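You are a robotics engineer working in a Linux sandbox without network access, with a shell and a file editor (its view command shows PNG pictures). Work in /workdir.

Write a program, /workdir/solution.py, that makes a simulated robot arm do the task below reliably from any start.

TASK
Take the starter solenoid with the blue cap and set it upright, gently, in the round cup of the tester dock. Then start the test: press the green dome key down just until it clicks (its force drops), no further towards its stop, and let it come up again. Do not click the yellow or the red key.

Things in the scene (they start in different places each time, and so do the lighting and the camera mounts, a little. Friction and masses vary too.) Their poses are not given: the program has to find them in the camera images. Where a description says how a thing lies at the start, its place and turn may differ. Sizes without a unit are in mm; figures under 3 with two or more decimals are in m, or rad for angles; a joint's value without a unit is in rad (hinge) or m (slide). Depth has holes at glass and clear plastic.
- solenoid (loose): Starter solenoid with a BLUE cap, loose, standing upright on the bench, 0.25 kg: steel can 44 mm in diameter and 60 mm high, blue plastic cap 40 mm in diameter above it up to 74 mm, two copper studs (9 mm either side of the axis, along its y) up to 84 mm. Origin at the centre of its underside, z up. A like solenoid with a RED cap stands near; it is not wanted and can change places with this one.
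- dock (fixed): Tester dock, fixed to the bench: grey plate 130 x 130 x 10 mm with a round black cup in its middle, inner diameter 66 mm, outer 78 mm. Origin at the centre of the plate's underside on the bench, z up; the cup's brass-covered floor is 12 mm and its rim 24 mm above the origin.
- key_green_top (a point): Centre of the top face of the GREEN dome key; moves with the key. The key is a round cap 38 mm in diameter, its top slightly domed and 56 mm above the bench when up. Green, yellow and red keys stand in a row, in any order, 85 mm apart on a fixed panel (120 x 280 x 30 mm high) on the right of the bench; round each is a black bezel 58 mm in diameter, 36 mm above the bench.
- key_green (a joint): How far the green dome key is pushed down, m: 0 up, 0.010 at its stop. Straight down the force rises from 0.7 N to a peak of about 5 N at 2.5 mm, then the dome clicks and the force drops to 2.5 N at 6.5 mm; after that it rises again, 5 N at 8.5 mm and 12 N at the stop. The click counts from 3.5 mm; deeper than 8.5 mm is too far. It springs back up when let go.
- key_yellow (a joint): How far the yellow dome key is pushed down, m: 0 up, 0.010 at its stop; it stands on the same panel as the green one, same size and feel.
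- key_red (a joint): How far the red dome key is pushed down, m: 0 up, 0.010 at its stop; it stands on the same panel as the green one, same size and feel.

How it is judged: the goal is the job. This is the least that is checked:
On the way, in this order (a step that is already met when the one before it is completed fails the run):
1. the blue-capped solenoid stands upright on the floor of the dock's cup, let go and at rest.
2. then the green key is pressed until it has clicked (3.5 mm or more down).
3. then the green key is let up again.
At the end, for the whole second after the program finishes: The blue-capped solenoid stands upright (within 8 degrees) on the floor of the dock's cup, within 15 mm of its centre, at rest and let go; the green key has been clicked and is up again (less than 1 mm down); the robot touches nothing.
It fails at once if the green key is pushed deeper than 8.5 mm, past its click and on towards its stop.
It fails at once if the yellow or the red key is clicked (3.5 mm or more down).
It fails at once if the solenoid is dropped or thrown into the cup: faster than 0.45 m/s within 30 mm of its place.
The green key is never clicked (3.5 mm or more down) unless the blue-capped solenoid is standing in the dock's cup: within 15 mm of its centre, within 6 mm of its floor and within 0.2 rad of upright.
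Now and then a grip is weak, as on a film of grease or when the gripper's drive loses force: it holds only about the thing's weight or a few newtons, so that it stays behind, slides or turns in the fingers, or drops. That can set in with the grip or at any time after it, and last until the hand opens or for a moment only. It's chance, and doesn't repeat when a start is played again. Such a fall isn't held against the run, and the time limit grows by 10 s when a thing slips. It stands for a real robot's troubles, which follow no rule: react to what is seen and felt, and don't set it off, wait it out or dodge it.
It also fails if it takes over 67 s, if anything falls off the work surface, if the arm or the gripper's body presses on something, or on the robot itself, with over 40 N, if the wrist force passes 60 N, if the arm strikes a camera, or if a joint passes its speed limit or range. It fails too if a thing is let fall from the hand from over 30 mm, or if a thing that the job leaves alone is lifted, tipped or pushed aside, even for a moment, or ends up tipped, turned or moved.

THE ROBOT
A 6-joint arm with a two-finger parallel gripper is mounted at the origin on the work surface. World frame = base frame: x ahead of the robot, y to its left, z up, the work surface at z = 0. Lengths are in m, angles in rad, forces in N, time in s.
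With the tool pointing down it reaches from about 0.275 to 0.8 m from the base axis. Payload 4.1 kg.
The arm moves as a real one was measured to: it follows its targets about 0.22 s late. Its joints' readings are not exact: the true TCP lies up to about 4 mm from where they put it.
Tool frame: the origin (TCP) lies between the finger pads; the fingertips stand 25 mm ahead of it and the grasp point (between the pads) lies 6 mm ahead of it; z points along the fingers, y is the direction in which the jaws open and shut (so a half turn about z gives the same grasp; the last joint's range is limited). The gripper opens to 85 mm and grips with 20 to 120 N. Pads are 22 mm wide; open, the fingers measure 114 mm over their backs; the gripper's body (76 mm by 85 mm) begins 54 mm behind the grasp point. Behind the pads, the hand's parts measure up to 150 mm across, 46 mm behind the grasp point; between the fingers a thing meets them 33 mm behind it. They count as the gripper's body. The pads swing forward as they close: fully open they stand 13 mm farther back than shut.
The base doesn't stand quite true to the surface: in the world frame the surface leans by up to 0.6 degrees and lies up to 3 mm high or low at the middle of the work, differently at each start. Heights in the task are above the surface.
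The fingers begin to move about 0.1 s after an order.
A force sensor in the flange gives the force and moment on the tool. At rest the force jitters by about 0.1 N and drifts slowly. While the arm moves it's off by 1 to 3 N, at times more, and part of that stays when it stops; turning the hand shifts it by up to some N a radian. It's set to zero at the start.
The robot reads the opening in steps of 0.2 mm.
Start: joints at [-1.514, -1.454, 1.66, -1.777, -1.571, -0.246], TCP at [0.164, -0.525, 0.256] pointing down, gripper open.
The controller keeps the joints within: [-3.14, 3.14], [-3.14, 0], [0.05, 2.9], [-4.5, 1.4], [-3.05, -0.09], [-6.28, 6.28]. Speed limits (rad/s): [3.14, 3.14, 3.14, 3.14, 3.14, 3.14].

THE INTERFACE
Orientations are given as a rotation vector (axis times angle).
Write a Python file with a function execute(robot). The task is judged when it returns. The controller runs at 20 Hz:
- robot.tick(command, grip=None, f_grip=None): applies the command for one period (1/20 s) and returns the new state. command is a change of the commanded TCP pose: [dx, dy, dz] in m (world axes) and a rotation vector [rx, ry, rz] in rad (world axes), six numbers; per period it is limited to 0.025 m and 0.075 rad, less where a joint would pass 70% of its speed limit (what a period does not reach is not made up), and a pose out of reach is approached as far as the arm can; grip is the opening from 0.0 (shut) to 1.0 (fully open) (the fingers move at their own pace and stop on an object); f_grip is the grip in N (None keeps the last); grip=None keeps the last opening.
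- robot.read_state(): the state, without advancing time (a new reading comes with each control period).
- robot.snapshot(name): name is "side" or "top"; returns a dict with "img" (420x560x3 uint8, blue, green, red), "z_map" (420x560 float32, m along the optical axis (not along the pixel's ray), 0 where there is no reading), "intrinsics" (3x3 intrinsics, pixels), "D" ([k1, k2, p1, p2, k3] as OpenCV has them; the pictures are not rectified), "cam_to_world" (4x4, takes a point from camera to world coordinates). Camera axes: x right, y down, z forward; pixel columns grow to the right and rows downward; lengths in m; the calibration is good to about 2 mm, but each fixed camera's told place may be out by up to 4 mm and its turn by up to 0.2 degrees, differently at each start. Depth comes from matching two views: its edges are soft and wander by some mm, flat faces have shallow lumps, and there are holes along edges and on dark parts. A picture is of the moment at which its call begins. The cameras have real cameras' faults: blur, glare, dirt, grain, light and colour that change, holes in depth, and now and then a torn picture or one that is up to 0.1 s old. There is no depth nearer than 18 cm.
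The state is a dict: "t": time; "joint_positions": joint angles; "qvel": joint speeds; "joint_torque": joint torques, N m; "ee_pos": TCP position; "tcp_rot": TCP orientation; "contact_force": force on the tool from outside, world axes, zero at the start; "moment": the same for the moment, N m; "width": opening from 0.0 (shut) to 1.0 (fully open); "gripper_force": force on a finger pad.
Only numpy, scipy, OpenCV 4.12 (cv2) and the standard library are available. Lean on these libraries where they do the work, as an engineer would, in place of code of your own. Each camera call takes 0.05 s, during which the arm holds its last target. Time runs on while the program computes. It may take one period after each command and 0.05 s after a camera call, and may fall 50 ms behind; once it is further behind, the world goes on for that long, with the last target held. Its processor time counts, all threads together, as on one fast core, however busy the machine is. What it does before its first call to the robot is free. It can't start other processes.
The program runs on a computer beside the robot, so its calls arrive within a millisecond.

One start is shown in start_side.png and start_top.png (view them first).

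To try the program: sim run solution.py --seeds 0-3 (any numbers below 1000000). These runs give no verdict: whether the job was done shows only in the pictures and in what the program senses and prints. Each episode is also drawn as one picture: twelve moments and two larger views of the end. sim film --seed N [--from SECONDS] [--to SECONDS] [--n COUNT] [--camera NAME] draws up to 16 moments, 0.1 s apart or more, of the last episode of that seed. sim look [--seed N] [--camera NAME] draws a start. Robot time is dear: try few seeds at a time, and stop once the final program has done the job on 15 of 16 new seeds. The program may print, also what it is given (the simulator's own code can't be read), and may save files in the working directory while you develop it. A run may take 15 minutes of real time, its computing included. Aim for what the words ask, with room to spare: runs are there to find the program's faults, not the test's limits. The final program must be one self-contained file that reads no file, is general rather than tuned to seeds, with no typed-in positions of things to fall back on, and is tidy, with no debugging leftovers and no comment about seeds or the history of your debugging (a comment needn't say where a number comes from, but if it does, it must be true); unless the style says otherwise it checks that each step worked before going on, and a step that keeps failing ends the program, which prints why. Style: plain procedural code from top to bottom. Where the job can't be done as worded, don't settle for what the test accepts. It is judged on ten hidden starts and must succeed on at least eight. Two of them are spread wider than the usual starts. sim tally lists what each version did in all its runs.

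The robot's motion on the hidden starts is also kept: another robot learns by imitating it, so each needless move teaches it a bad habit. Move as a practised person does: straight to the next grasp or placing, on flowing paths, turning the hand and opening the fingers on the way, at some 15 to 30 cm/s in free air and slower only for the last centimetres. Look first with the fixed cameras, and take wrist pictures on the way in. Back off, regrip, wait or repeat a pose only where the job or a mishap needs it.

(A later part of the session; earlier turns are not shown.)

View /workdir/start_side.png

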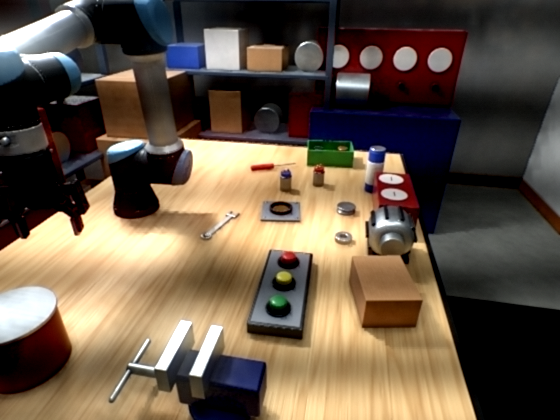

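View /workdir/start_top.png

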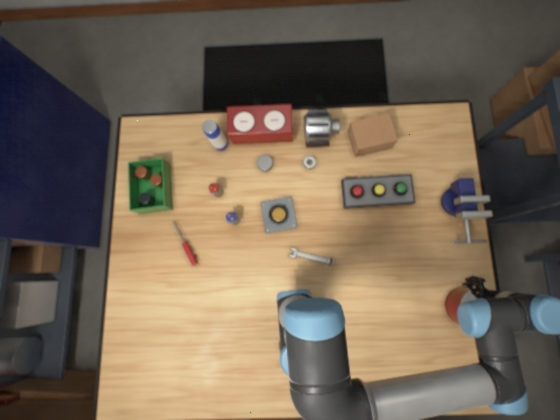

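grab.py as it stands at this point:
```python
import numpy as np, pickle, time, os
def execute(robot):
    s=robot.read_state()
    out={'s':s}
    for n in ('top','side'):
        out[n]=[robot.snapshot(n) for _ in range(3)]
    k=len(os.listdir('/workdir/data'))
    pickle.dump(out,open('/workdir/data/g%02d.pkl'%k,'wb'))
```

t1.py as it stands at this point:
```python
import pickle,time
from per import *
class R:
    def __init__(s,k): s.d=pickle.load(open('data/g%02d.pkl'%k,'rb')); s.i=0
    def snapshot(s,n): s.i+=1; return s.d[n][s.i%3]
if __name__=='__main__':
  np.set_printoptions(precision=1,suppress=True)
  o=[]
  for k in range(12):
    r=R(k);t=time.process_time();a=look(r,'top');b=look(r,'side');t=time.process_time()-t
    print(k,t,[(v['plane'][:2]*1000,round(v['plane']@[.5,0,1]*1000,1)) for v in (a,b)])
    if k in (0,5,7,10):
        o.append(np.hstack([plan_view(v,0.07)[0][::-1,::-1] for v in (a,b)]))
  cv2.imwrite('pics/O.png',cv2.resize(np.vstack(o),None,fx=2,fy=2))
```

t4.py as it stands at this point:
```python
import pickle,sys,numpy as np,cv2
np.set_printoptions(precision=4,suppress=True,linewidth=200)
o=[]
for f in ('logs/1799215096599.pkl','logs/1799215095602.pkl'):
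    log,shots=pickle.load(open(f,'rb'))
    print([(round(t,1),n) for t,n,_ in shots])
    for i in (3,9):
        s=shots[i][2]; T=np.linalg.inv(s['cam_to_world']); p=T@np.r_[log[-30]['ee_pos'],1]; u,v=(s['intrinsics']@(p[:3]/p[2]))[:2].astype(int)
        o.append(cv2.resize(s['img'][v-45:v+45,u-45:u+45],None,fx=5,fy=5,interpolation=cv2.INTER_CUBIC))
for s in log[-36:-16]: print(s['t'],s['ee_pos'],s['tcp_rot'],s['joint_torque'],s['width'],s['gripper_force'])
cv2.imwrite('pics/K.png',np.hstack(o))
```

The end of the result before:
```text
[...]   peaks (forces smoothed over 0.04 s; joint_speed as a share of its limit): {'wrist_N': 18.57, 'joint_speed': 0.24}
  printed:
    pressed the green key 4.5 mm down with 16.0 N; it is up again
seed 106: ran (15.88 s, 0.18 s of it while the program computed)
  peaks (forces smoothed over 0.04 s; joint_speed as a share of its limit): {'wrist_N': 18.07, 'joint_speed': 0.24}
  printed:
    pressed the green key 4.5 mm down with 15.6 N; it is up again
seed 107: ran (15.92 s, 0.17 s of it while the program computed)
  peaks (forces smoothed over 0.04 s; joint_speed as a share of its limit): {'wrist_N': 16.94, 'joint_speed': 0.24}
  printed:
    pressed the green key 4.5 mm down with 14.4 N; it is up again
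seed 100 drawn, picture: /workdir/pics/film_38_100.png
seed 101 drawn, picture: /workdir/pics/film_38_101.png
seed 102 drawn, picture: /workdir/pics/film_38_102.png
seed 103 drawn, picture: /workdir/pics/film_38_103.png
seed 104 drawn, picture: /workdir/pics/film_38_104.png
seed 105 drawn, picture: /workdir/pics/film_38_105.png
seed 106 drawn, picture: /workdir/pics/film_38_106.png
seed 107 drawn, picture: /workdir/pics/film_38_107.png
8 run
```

```bash
cd /workdir; cat > ends.py <<'E'
import cv2,numpy as np,glob,sys
o=[]
for n in range(int(sys.argv[1]),int(sys.argv[2])+1):
    im=cv2.imread(sorted(glob.glob(f'pics/film_*_{n}.png'))[-1])[675:]
    t=np.hstack([im[90:330,110:490],im[120:360,780:1100]]); t=cv2.resize(t,None,fx=1.4,fy=1.4,interpolation=cv2.INTER_CUBIC)
    cv2.putText(t,str(n),(5,25),0,.9,(0,255,255),2);o.append(t)
cv2.imwrite('pics/E.png',np.vstack([np.hstack(o[i:i+2]) for i in range(0,len(o),2)]))
E
python3 ends.py 100 107
```

View /workdir/pics/E.png

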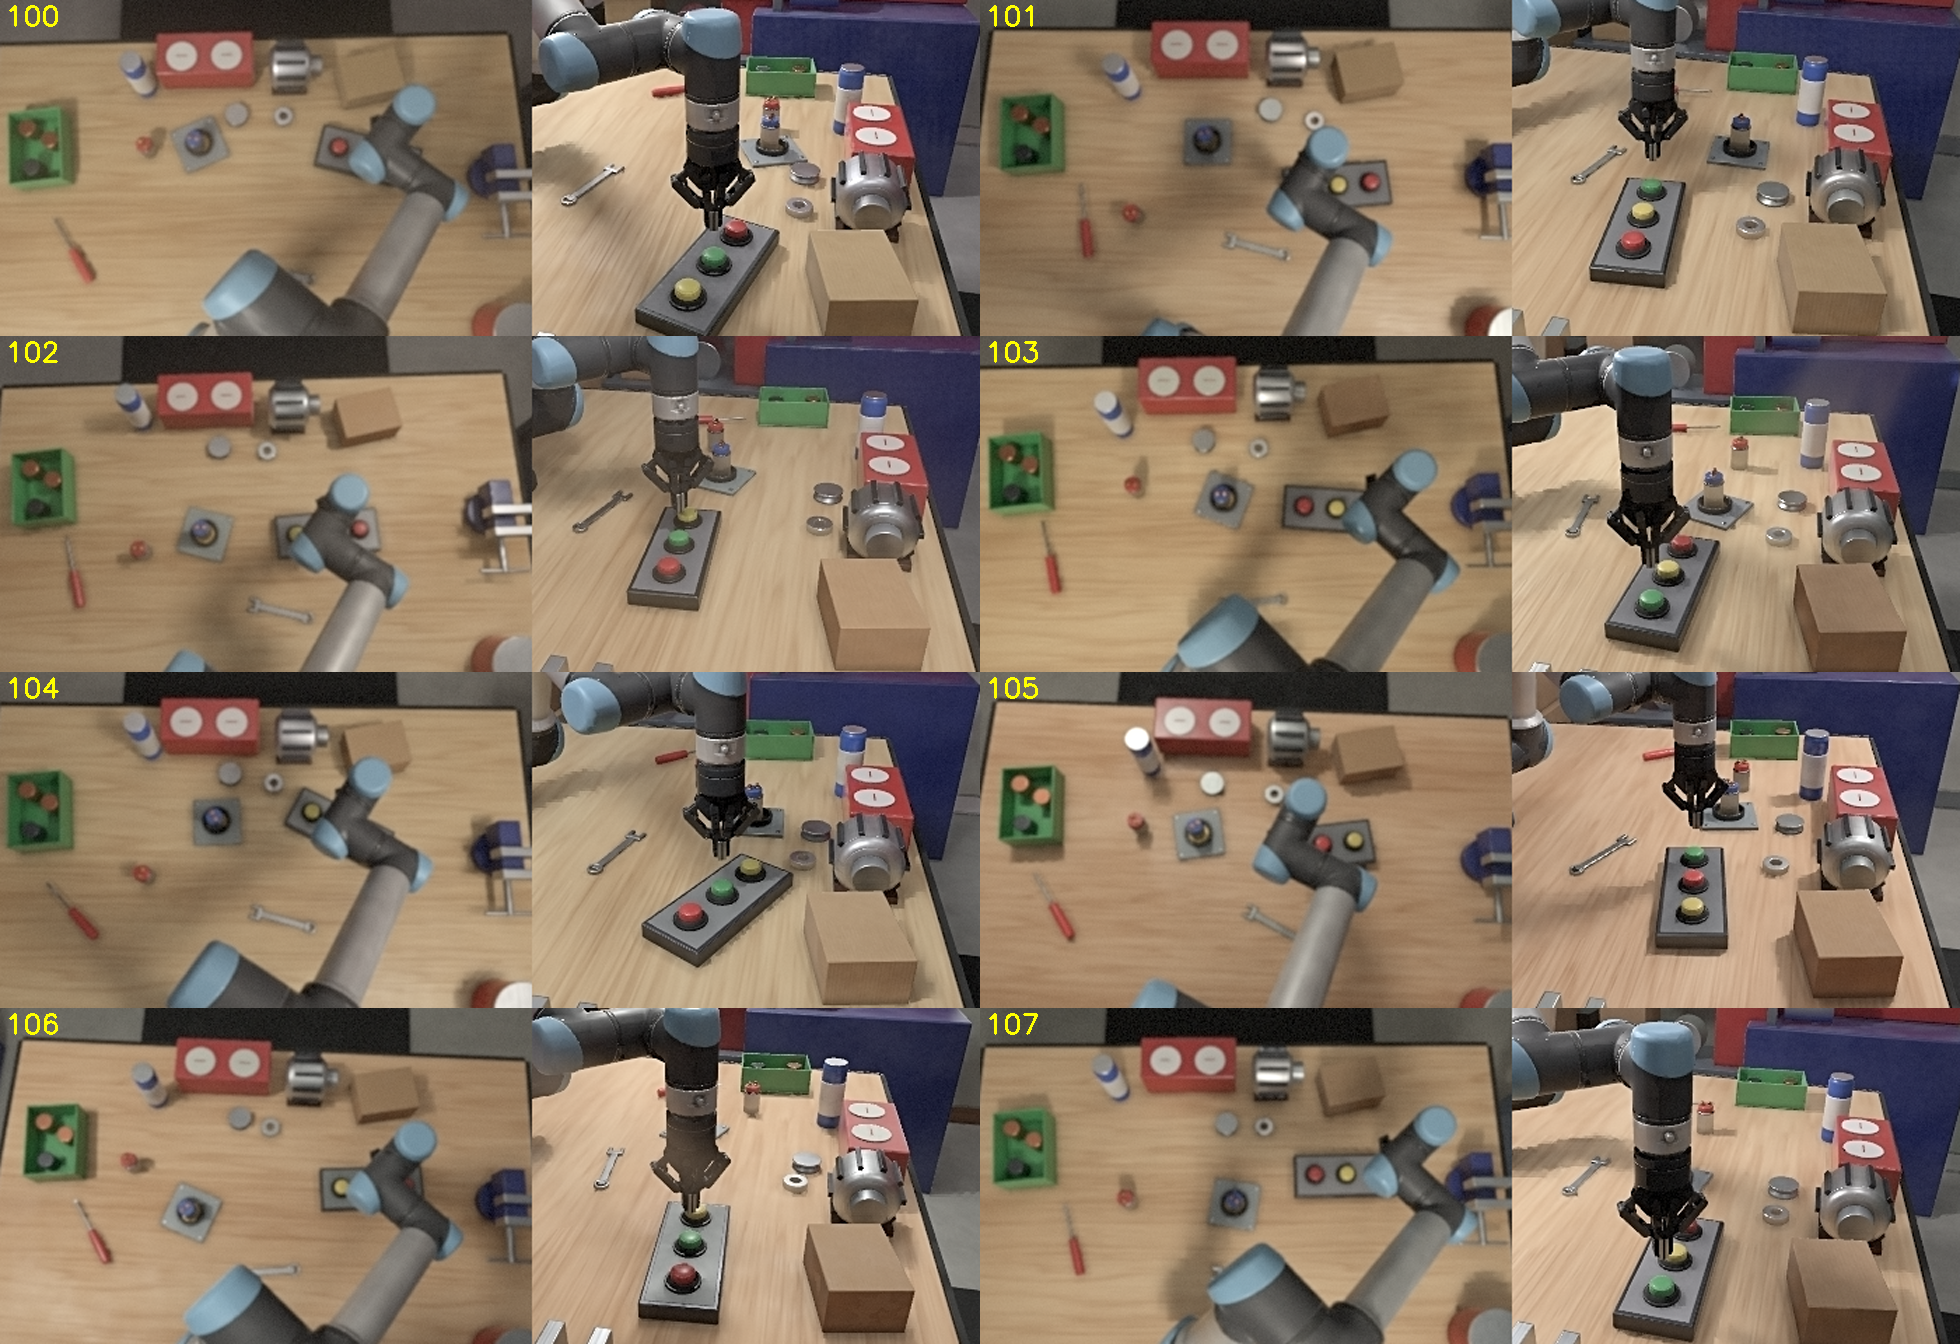

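```bash
cd /workdir; sim run solution.py --seeds 108-115 | grep -v drawn; python3 ends.py 108 115; sim tally | tail -6
```

View /workdir/pics/E.png

```text
seed 108: ran (15.43 s, 0.08 s of it while the program computed)
  peaks (forces smoothed over 0.04 s; joint_speed as a share of its limit): {'wrist_N': 17.04, 'joint_speed': 0.26}
  printed:
    pressed the green key 4.5 mm down with 14.7 N; it is up again
seed 109: ran (15.37 s, 0.23 s of it while the program computed)
  peaks (forces smoothed over 0.04 s; joint_speed as a share of its limit): {'wrist_N': 17.68, 'joint_speed': 0.24}
  printed:
    pressed the green key 4.5 mm down with 15.4 N; it is up again
seed 110: ran (15.0 s, 0.2 s of it while the program computed)
  peaks (forces smoothed over 0.04 s; joint_speed as a share of its limit): {'wrist_N': 17.54, 'joint_speed': 0.25}
  printed:
    pressed the green key 4.5 mm down with 15.3 N; it is up again
seed 111: ran (14.89 s, 0.24 s of it while the program computed)
  peaks (forces smoothed over 0.04 s; joint_speed as a share of its limit): {'wrist_N': 20.63, 'joint_speed': 0.23}
  printed:
    pressed the green key 4.6 mm down with 17.9 N; it is up again
seed 112: ran (16.37 s, 0.17 s of it while the program computed)
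  peaks (forces smoothed over 0.04 s; joint_speed as a share of its limit): {'wrist_N': 17.76, 'joint_speed': 0.25}
  printed:
    pressed the green key 4.5 mm down with 15.4 N; it is up again
seed 113: ran (15.6 s, 0.2 s of it while the program computed)
  peaks (forces smoothed over 0.04 s; joint_speed as a share of its limit): {'wrist_N': 19.49, 'joint_speed': 0.24}
  printed:
    pressed the green key 4.5 mm down with 16.7 N; it is up again
seed 114: ran (15.91 s, 0.21 s of it while the program computed)
  peaks (forces smoothed over 0.04 s; joint_speed as a share of its limit): {'wrist_N': 17.92, 'joint_speed': 0.23}
  printed:
    pressed the green key 4.5 mm down with 15.5 N; it is up again
seed 115: ran (2.33 s, 0.42 s of it while the program computed)
  peaks (forces smoothed over 0.04 s; joint_speed as a share of its limit): {'wrist_N': 0.02, 'joint_speed': 0.0}
  printed:
    stopped: cannot find the dock
8 run
version 12, dev_rim.py: 1 runs, on seeds 0; peak wrist force 18 N, highest fall 0 mm, largest shift of a thing to be left alone 0 mm
version 13, dev_edge2.py: 1 runs, on seeds 3; peak wrist force 17 N, highest fall 13 mm, largest shift of a thing to be left alone 0 mm
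version 14, dev_slide.py: 1 runs, on seeds 1; peak wrist force 25 N, highest fall 0 mm, largest shift of a thing to be left alone 0 mm
version 15, dev_behind.py: 1 runs, on seeds 4; peak wrist force 25 N, highest fall 0 mm, largest shift of a thing to be left alone 0 mm
version 16, dev_late.py: 1 runs, on seeds 7; peak wrist force 17 N, highest fall 11 mm, largest shift of a thing to be left alone 0 mm
version 17, solution.py as it stands: 16 runs, on seeds 100-115; peak wrist force 21 N, highest fall 0 mm, largest shift of a thing to be left alone 0 mm
Traceback (most recent call last):
  File "/workdir/ends.py", line 4, in <module>
    im=cv2.imread(sorted(glob.glob(f'pics/film_*_{n}.png'))[-1])[675:]
                  ~~~~~~~~~~~~~~~~~~~~~~~~~~~~~~~~~~~~~~~~~^^^^
IndexError: list index out of range
```

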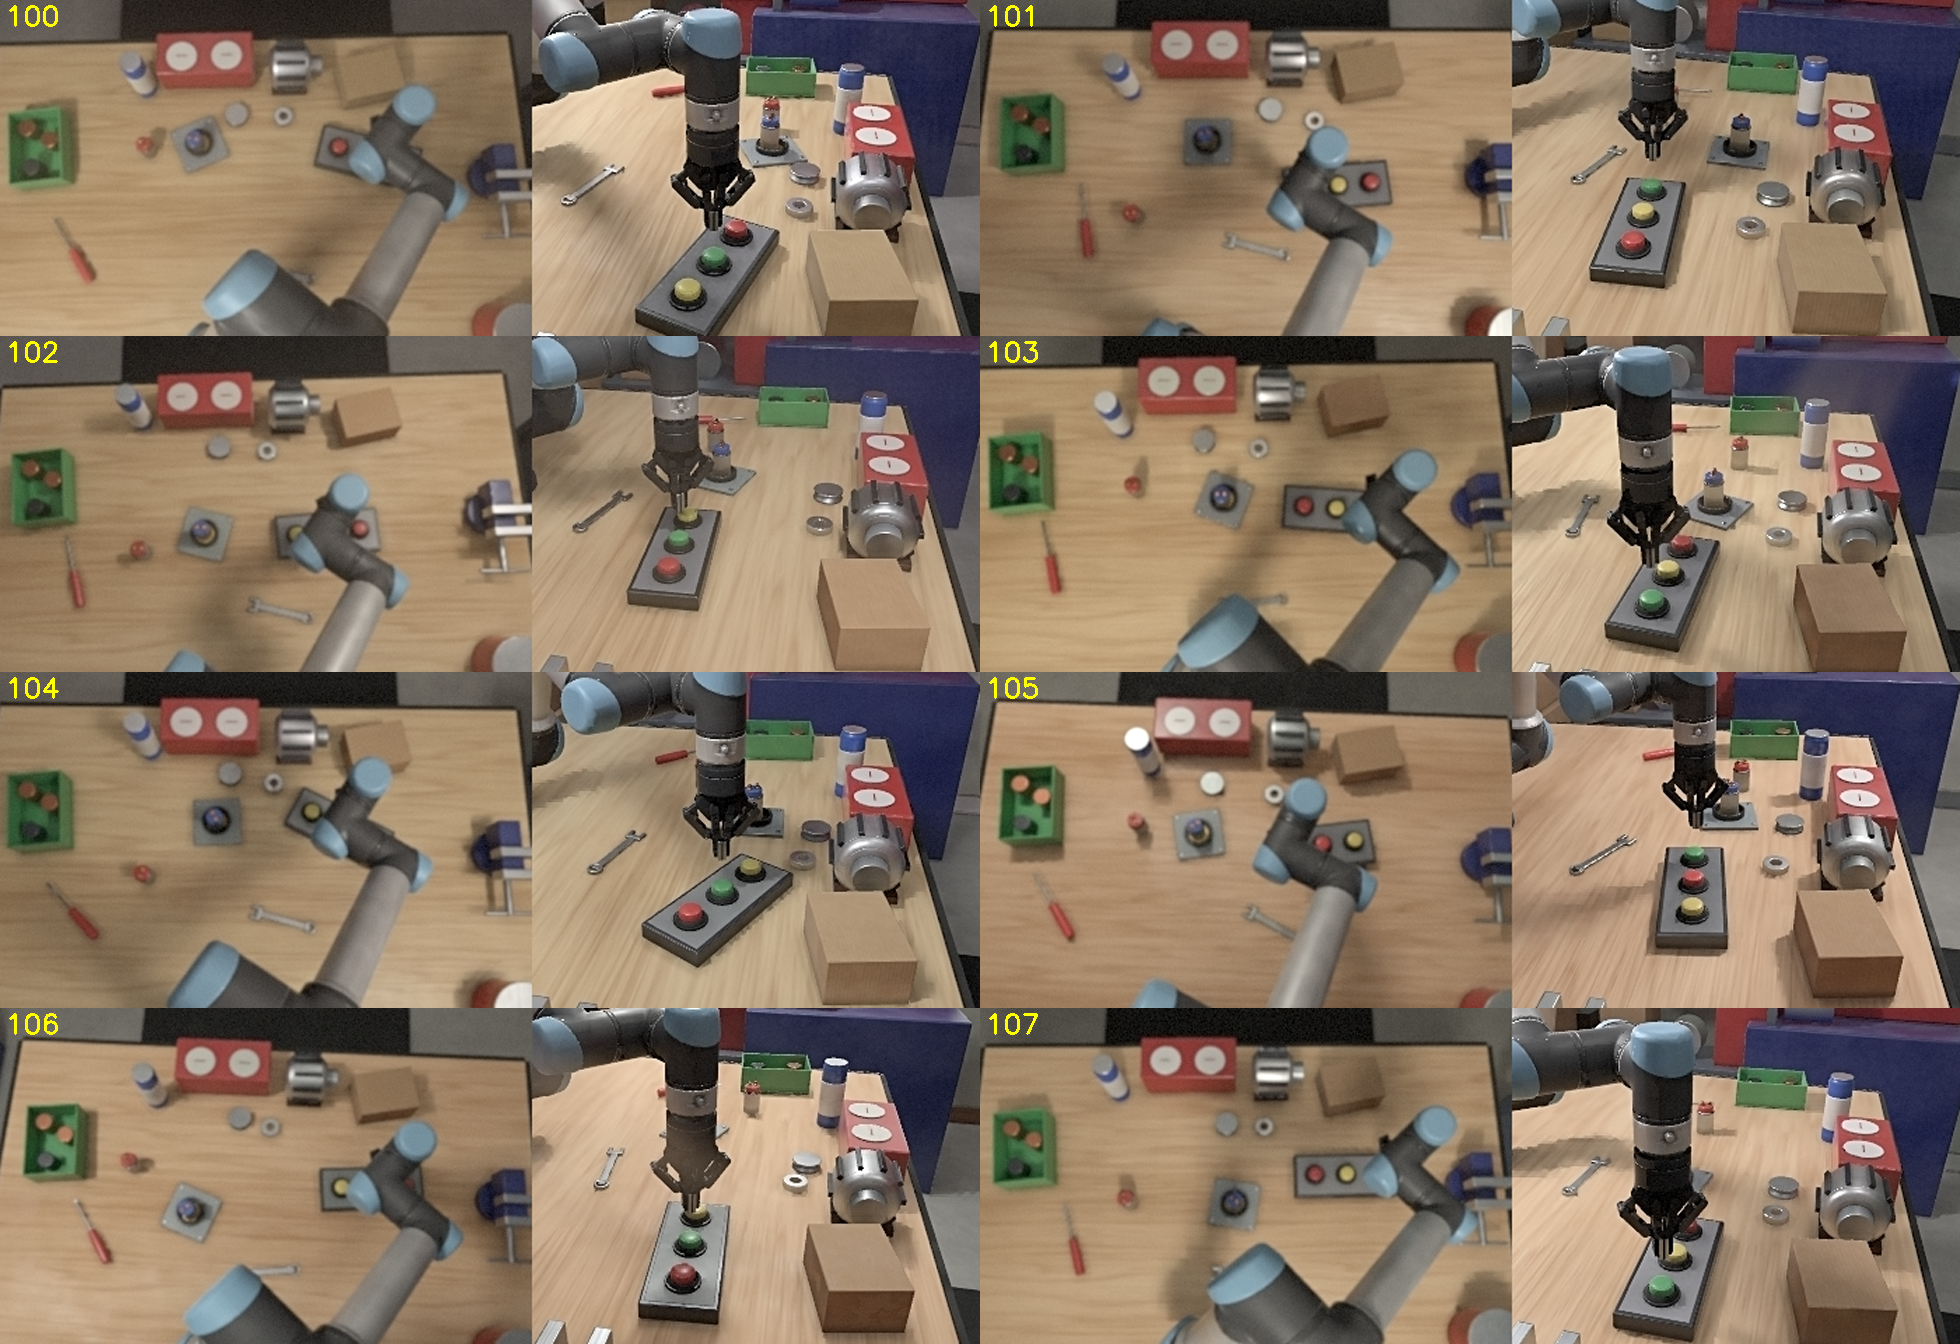

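```bash
cd /workdir; sed -i 's/for i in range(0,len(o),2)/for i in range(0,len(o)-1,2)/; s/^cv2.imwrite/o+=[o[-1]*0]*(len(o)%2)\ncv2.imwrite/' ends.py; python3 ends.py 108 114; sim run grab.py --seeds 115-115; python3 - <<'E'
import numpy as np,cv2,solution as S
from t1 import R
top=S.look(R(12),'top');side=S.look(R(12),'side')
img,h=S.plan_view(top,.018)
hm=cv2.applyColorMap(np.clip((np.nan_to_num(h,nan=-1)+.015)/.115*255,0,255).astype(np.uint8),cv2.COLORMAP_TURBO)
cv2.imwrite('pics/K.png',cv2.resize(np.hstack([img.astype(np.uint8)[::-1,::-1],hm[::-1,::-1],S.plan_view(side,.018)[0].astype(np.uint8)[::-1,::-1]]),None,fx=1.5,fy=1.5))
light=np.log(img[...,1:].mean(2)+10);rim=S.ring_mean(light,.031,.041);sc=np.minimum(S.ring_mean(light,0,.026),S.ring_mean(light,.046,.06))-rim
warm=(img[...,2]-img[...,0])/(img[...,2]+img[...,0]+20);br=S.ring_mean(warm,0,.026)-S.ring_mean(warm,.044,.06);sh=S.share(h,-.003,.03,0,.06)
p,v=S.peak(sc,sh>.5);n=S.near(p,.0022);print(p,v,br[n],sh[n],(S.ring_mean(light,0,.026)-rim)[n],(S.ring_mean(light,.046,.06)-rim)[n])
E
```

View /workdir/pics/K.png

View /workdir/pics/E.png

```text
seed 115: ran (1.6 s)
  peaks (forces smoothed over 0.04 s; joint_speed as a share of its limit): {'wrist_N': 0.02, 'joint_speed': 0.0}
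1 run
[0.47283622 0.0482757 ] 0.1084528 [0.15886346 0.16387513] [1. 1.] [0.30501318 0.31471777] [0.10686731 0.1084528 ]
```

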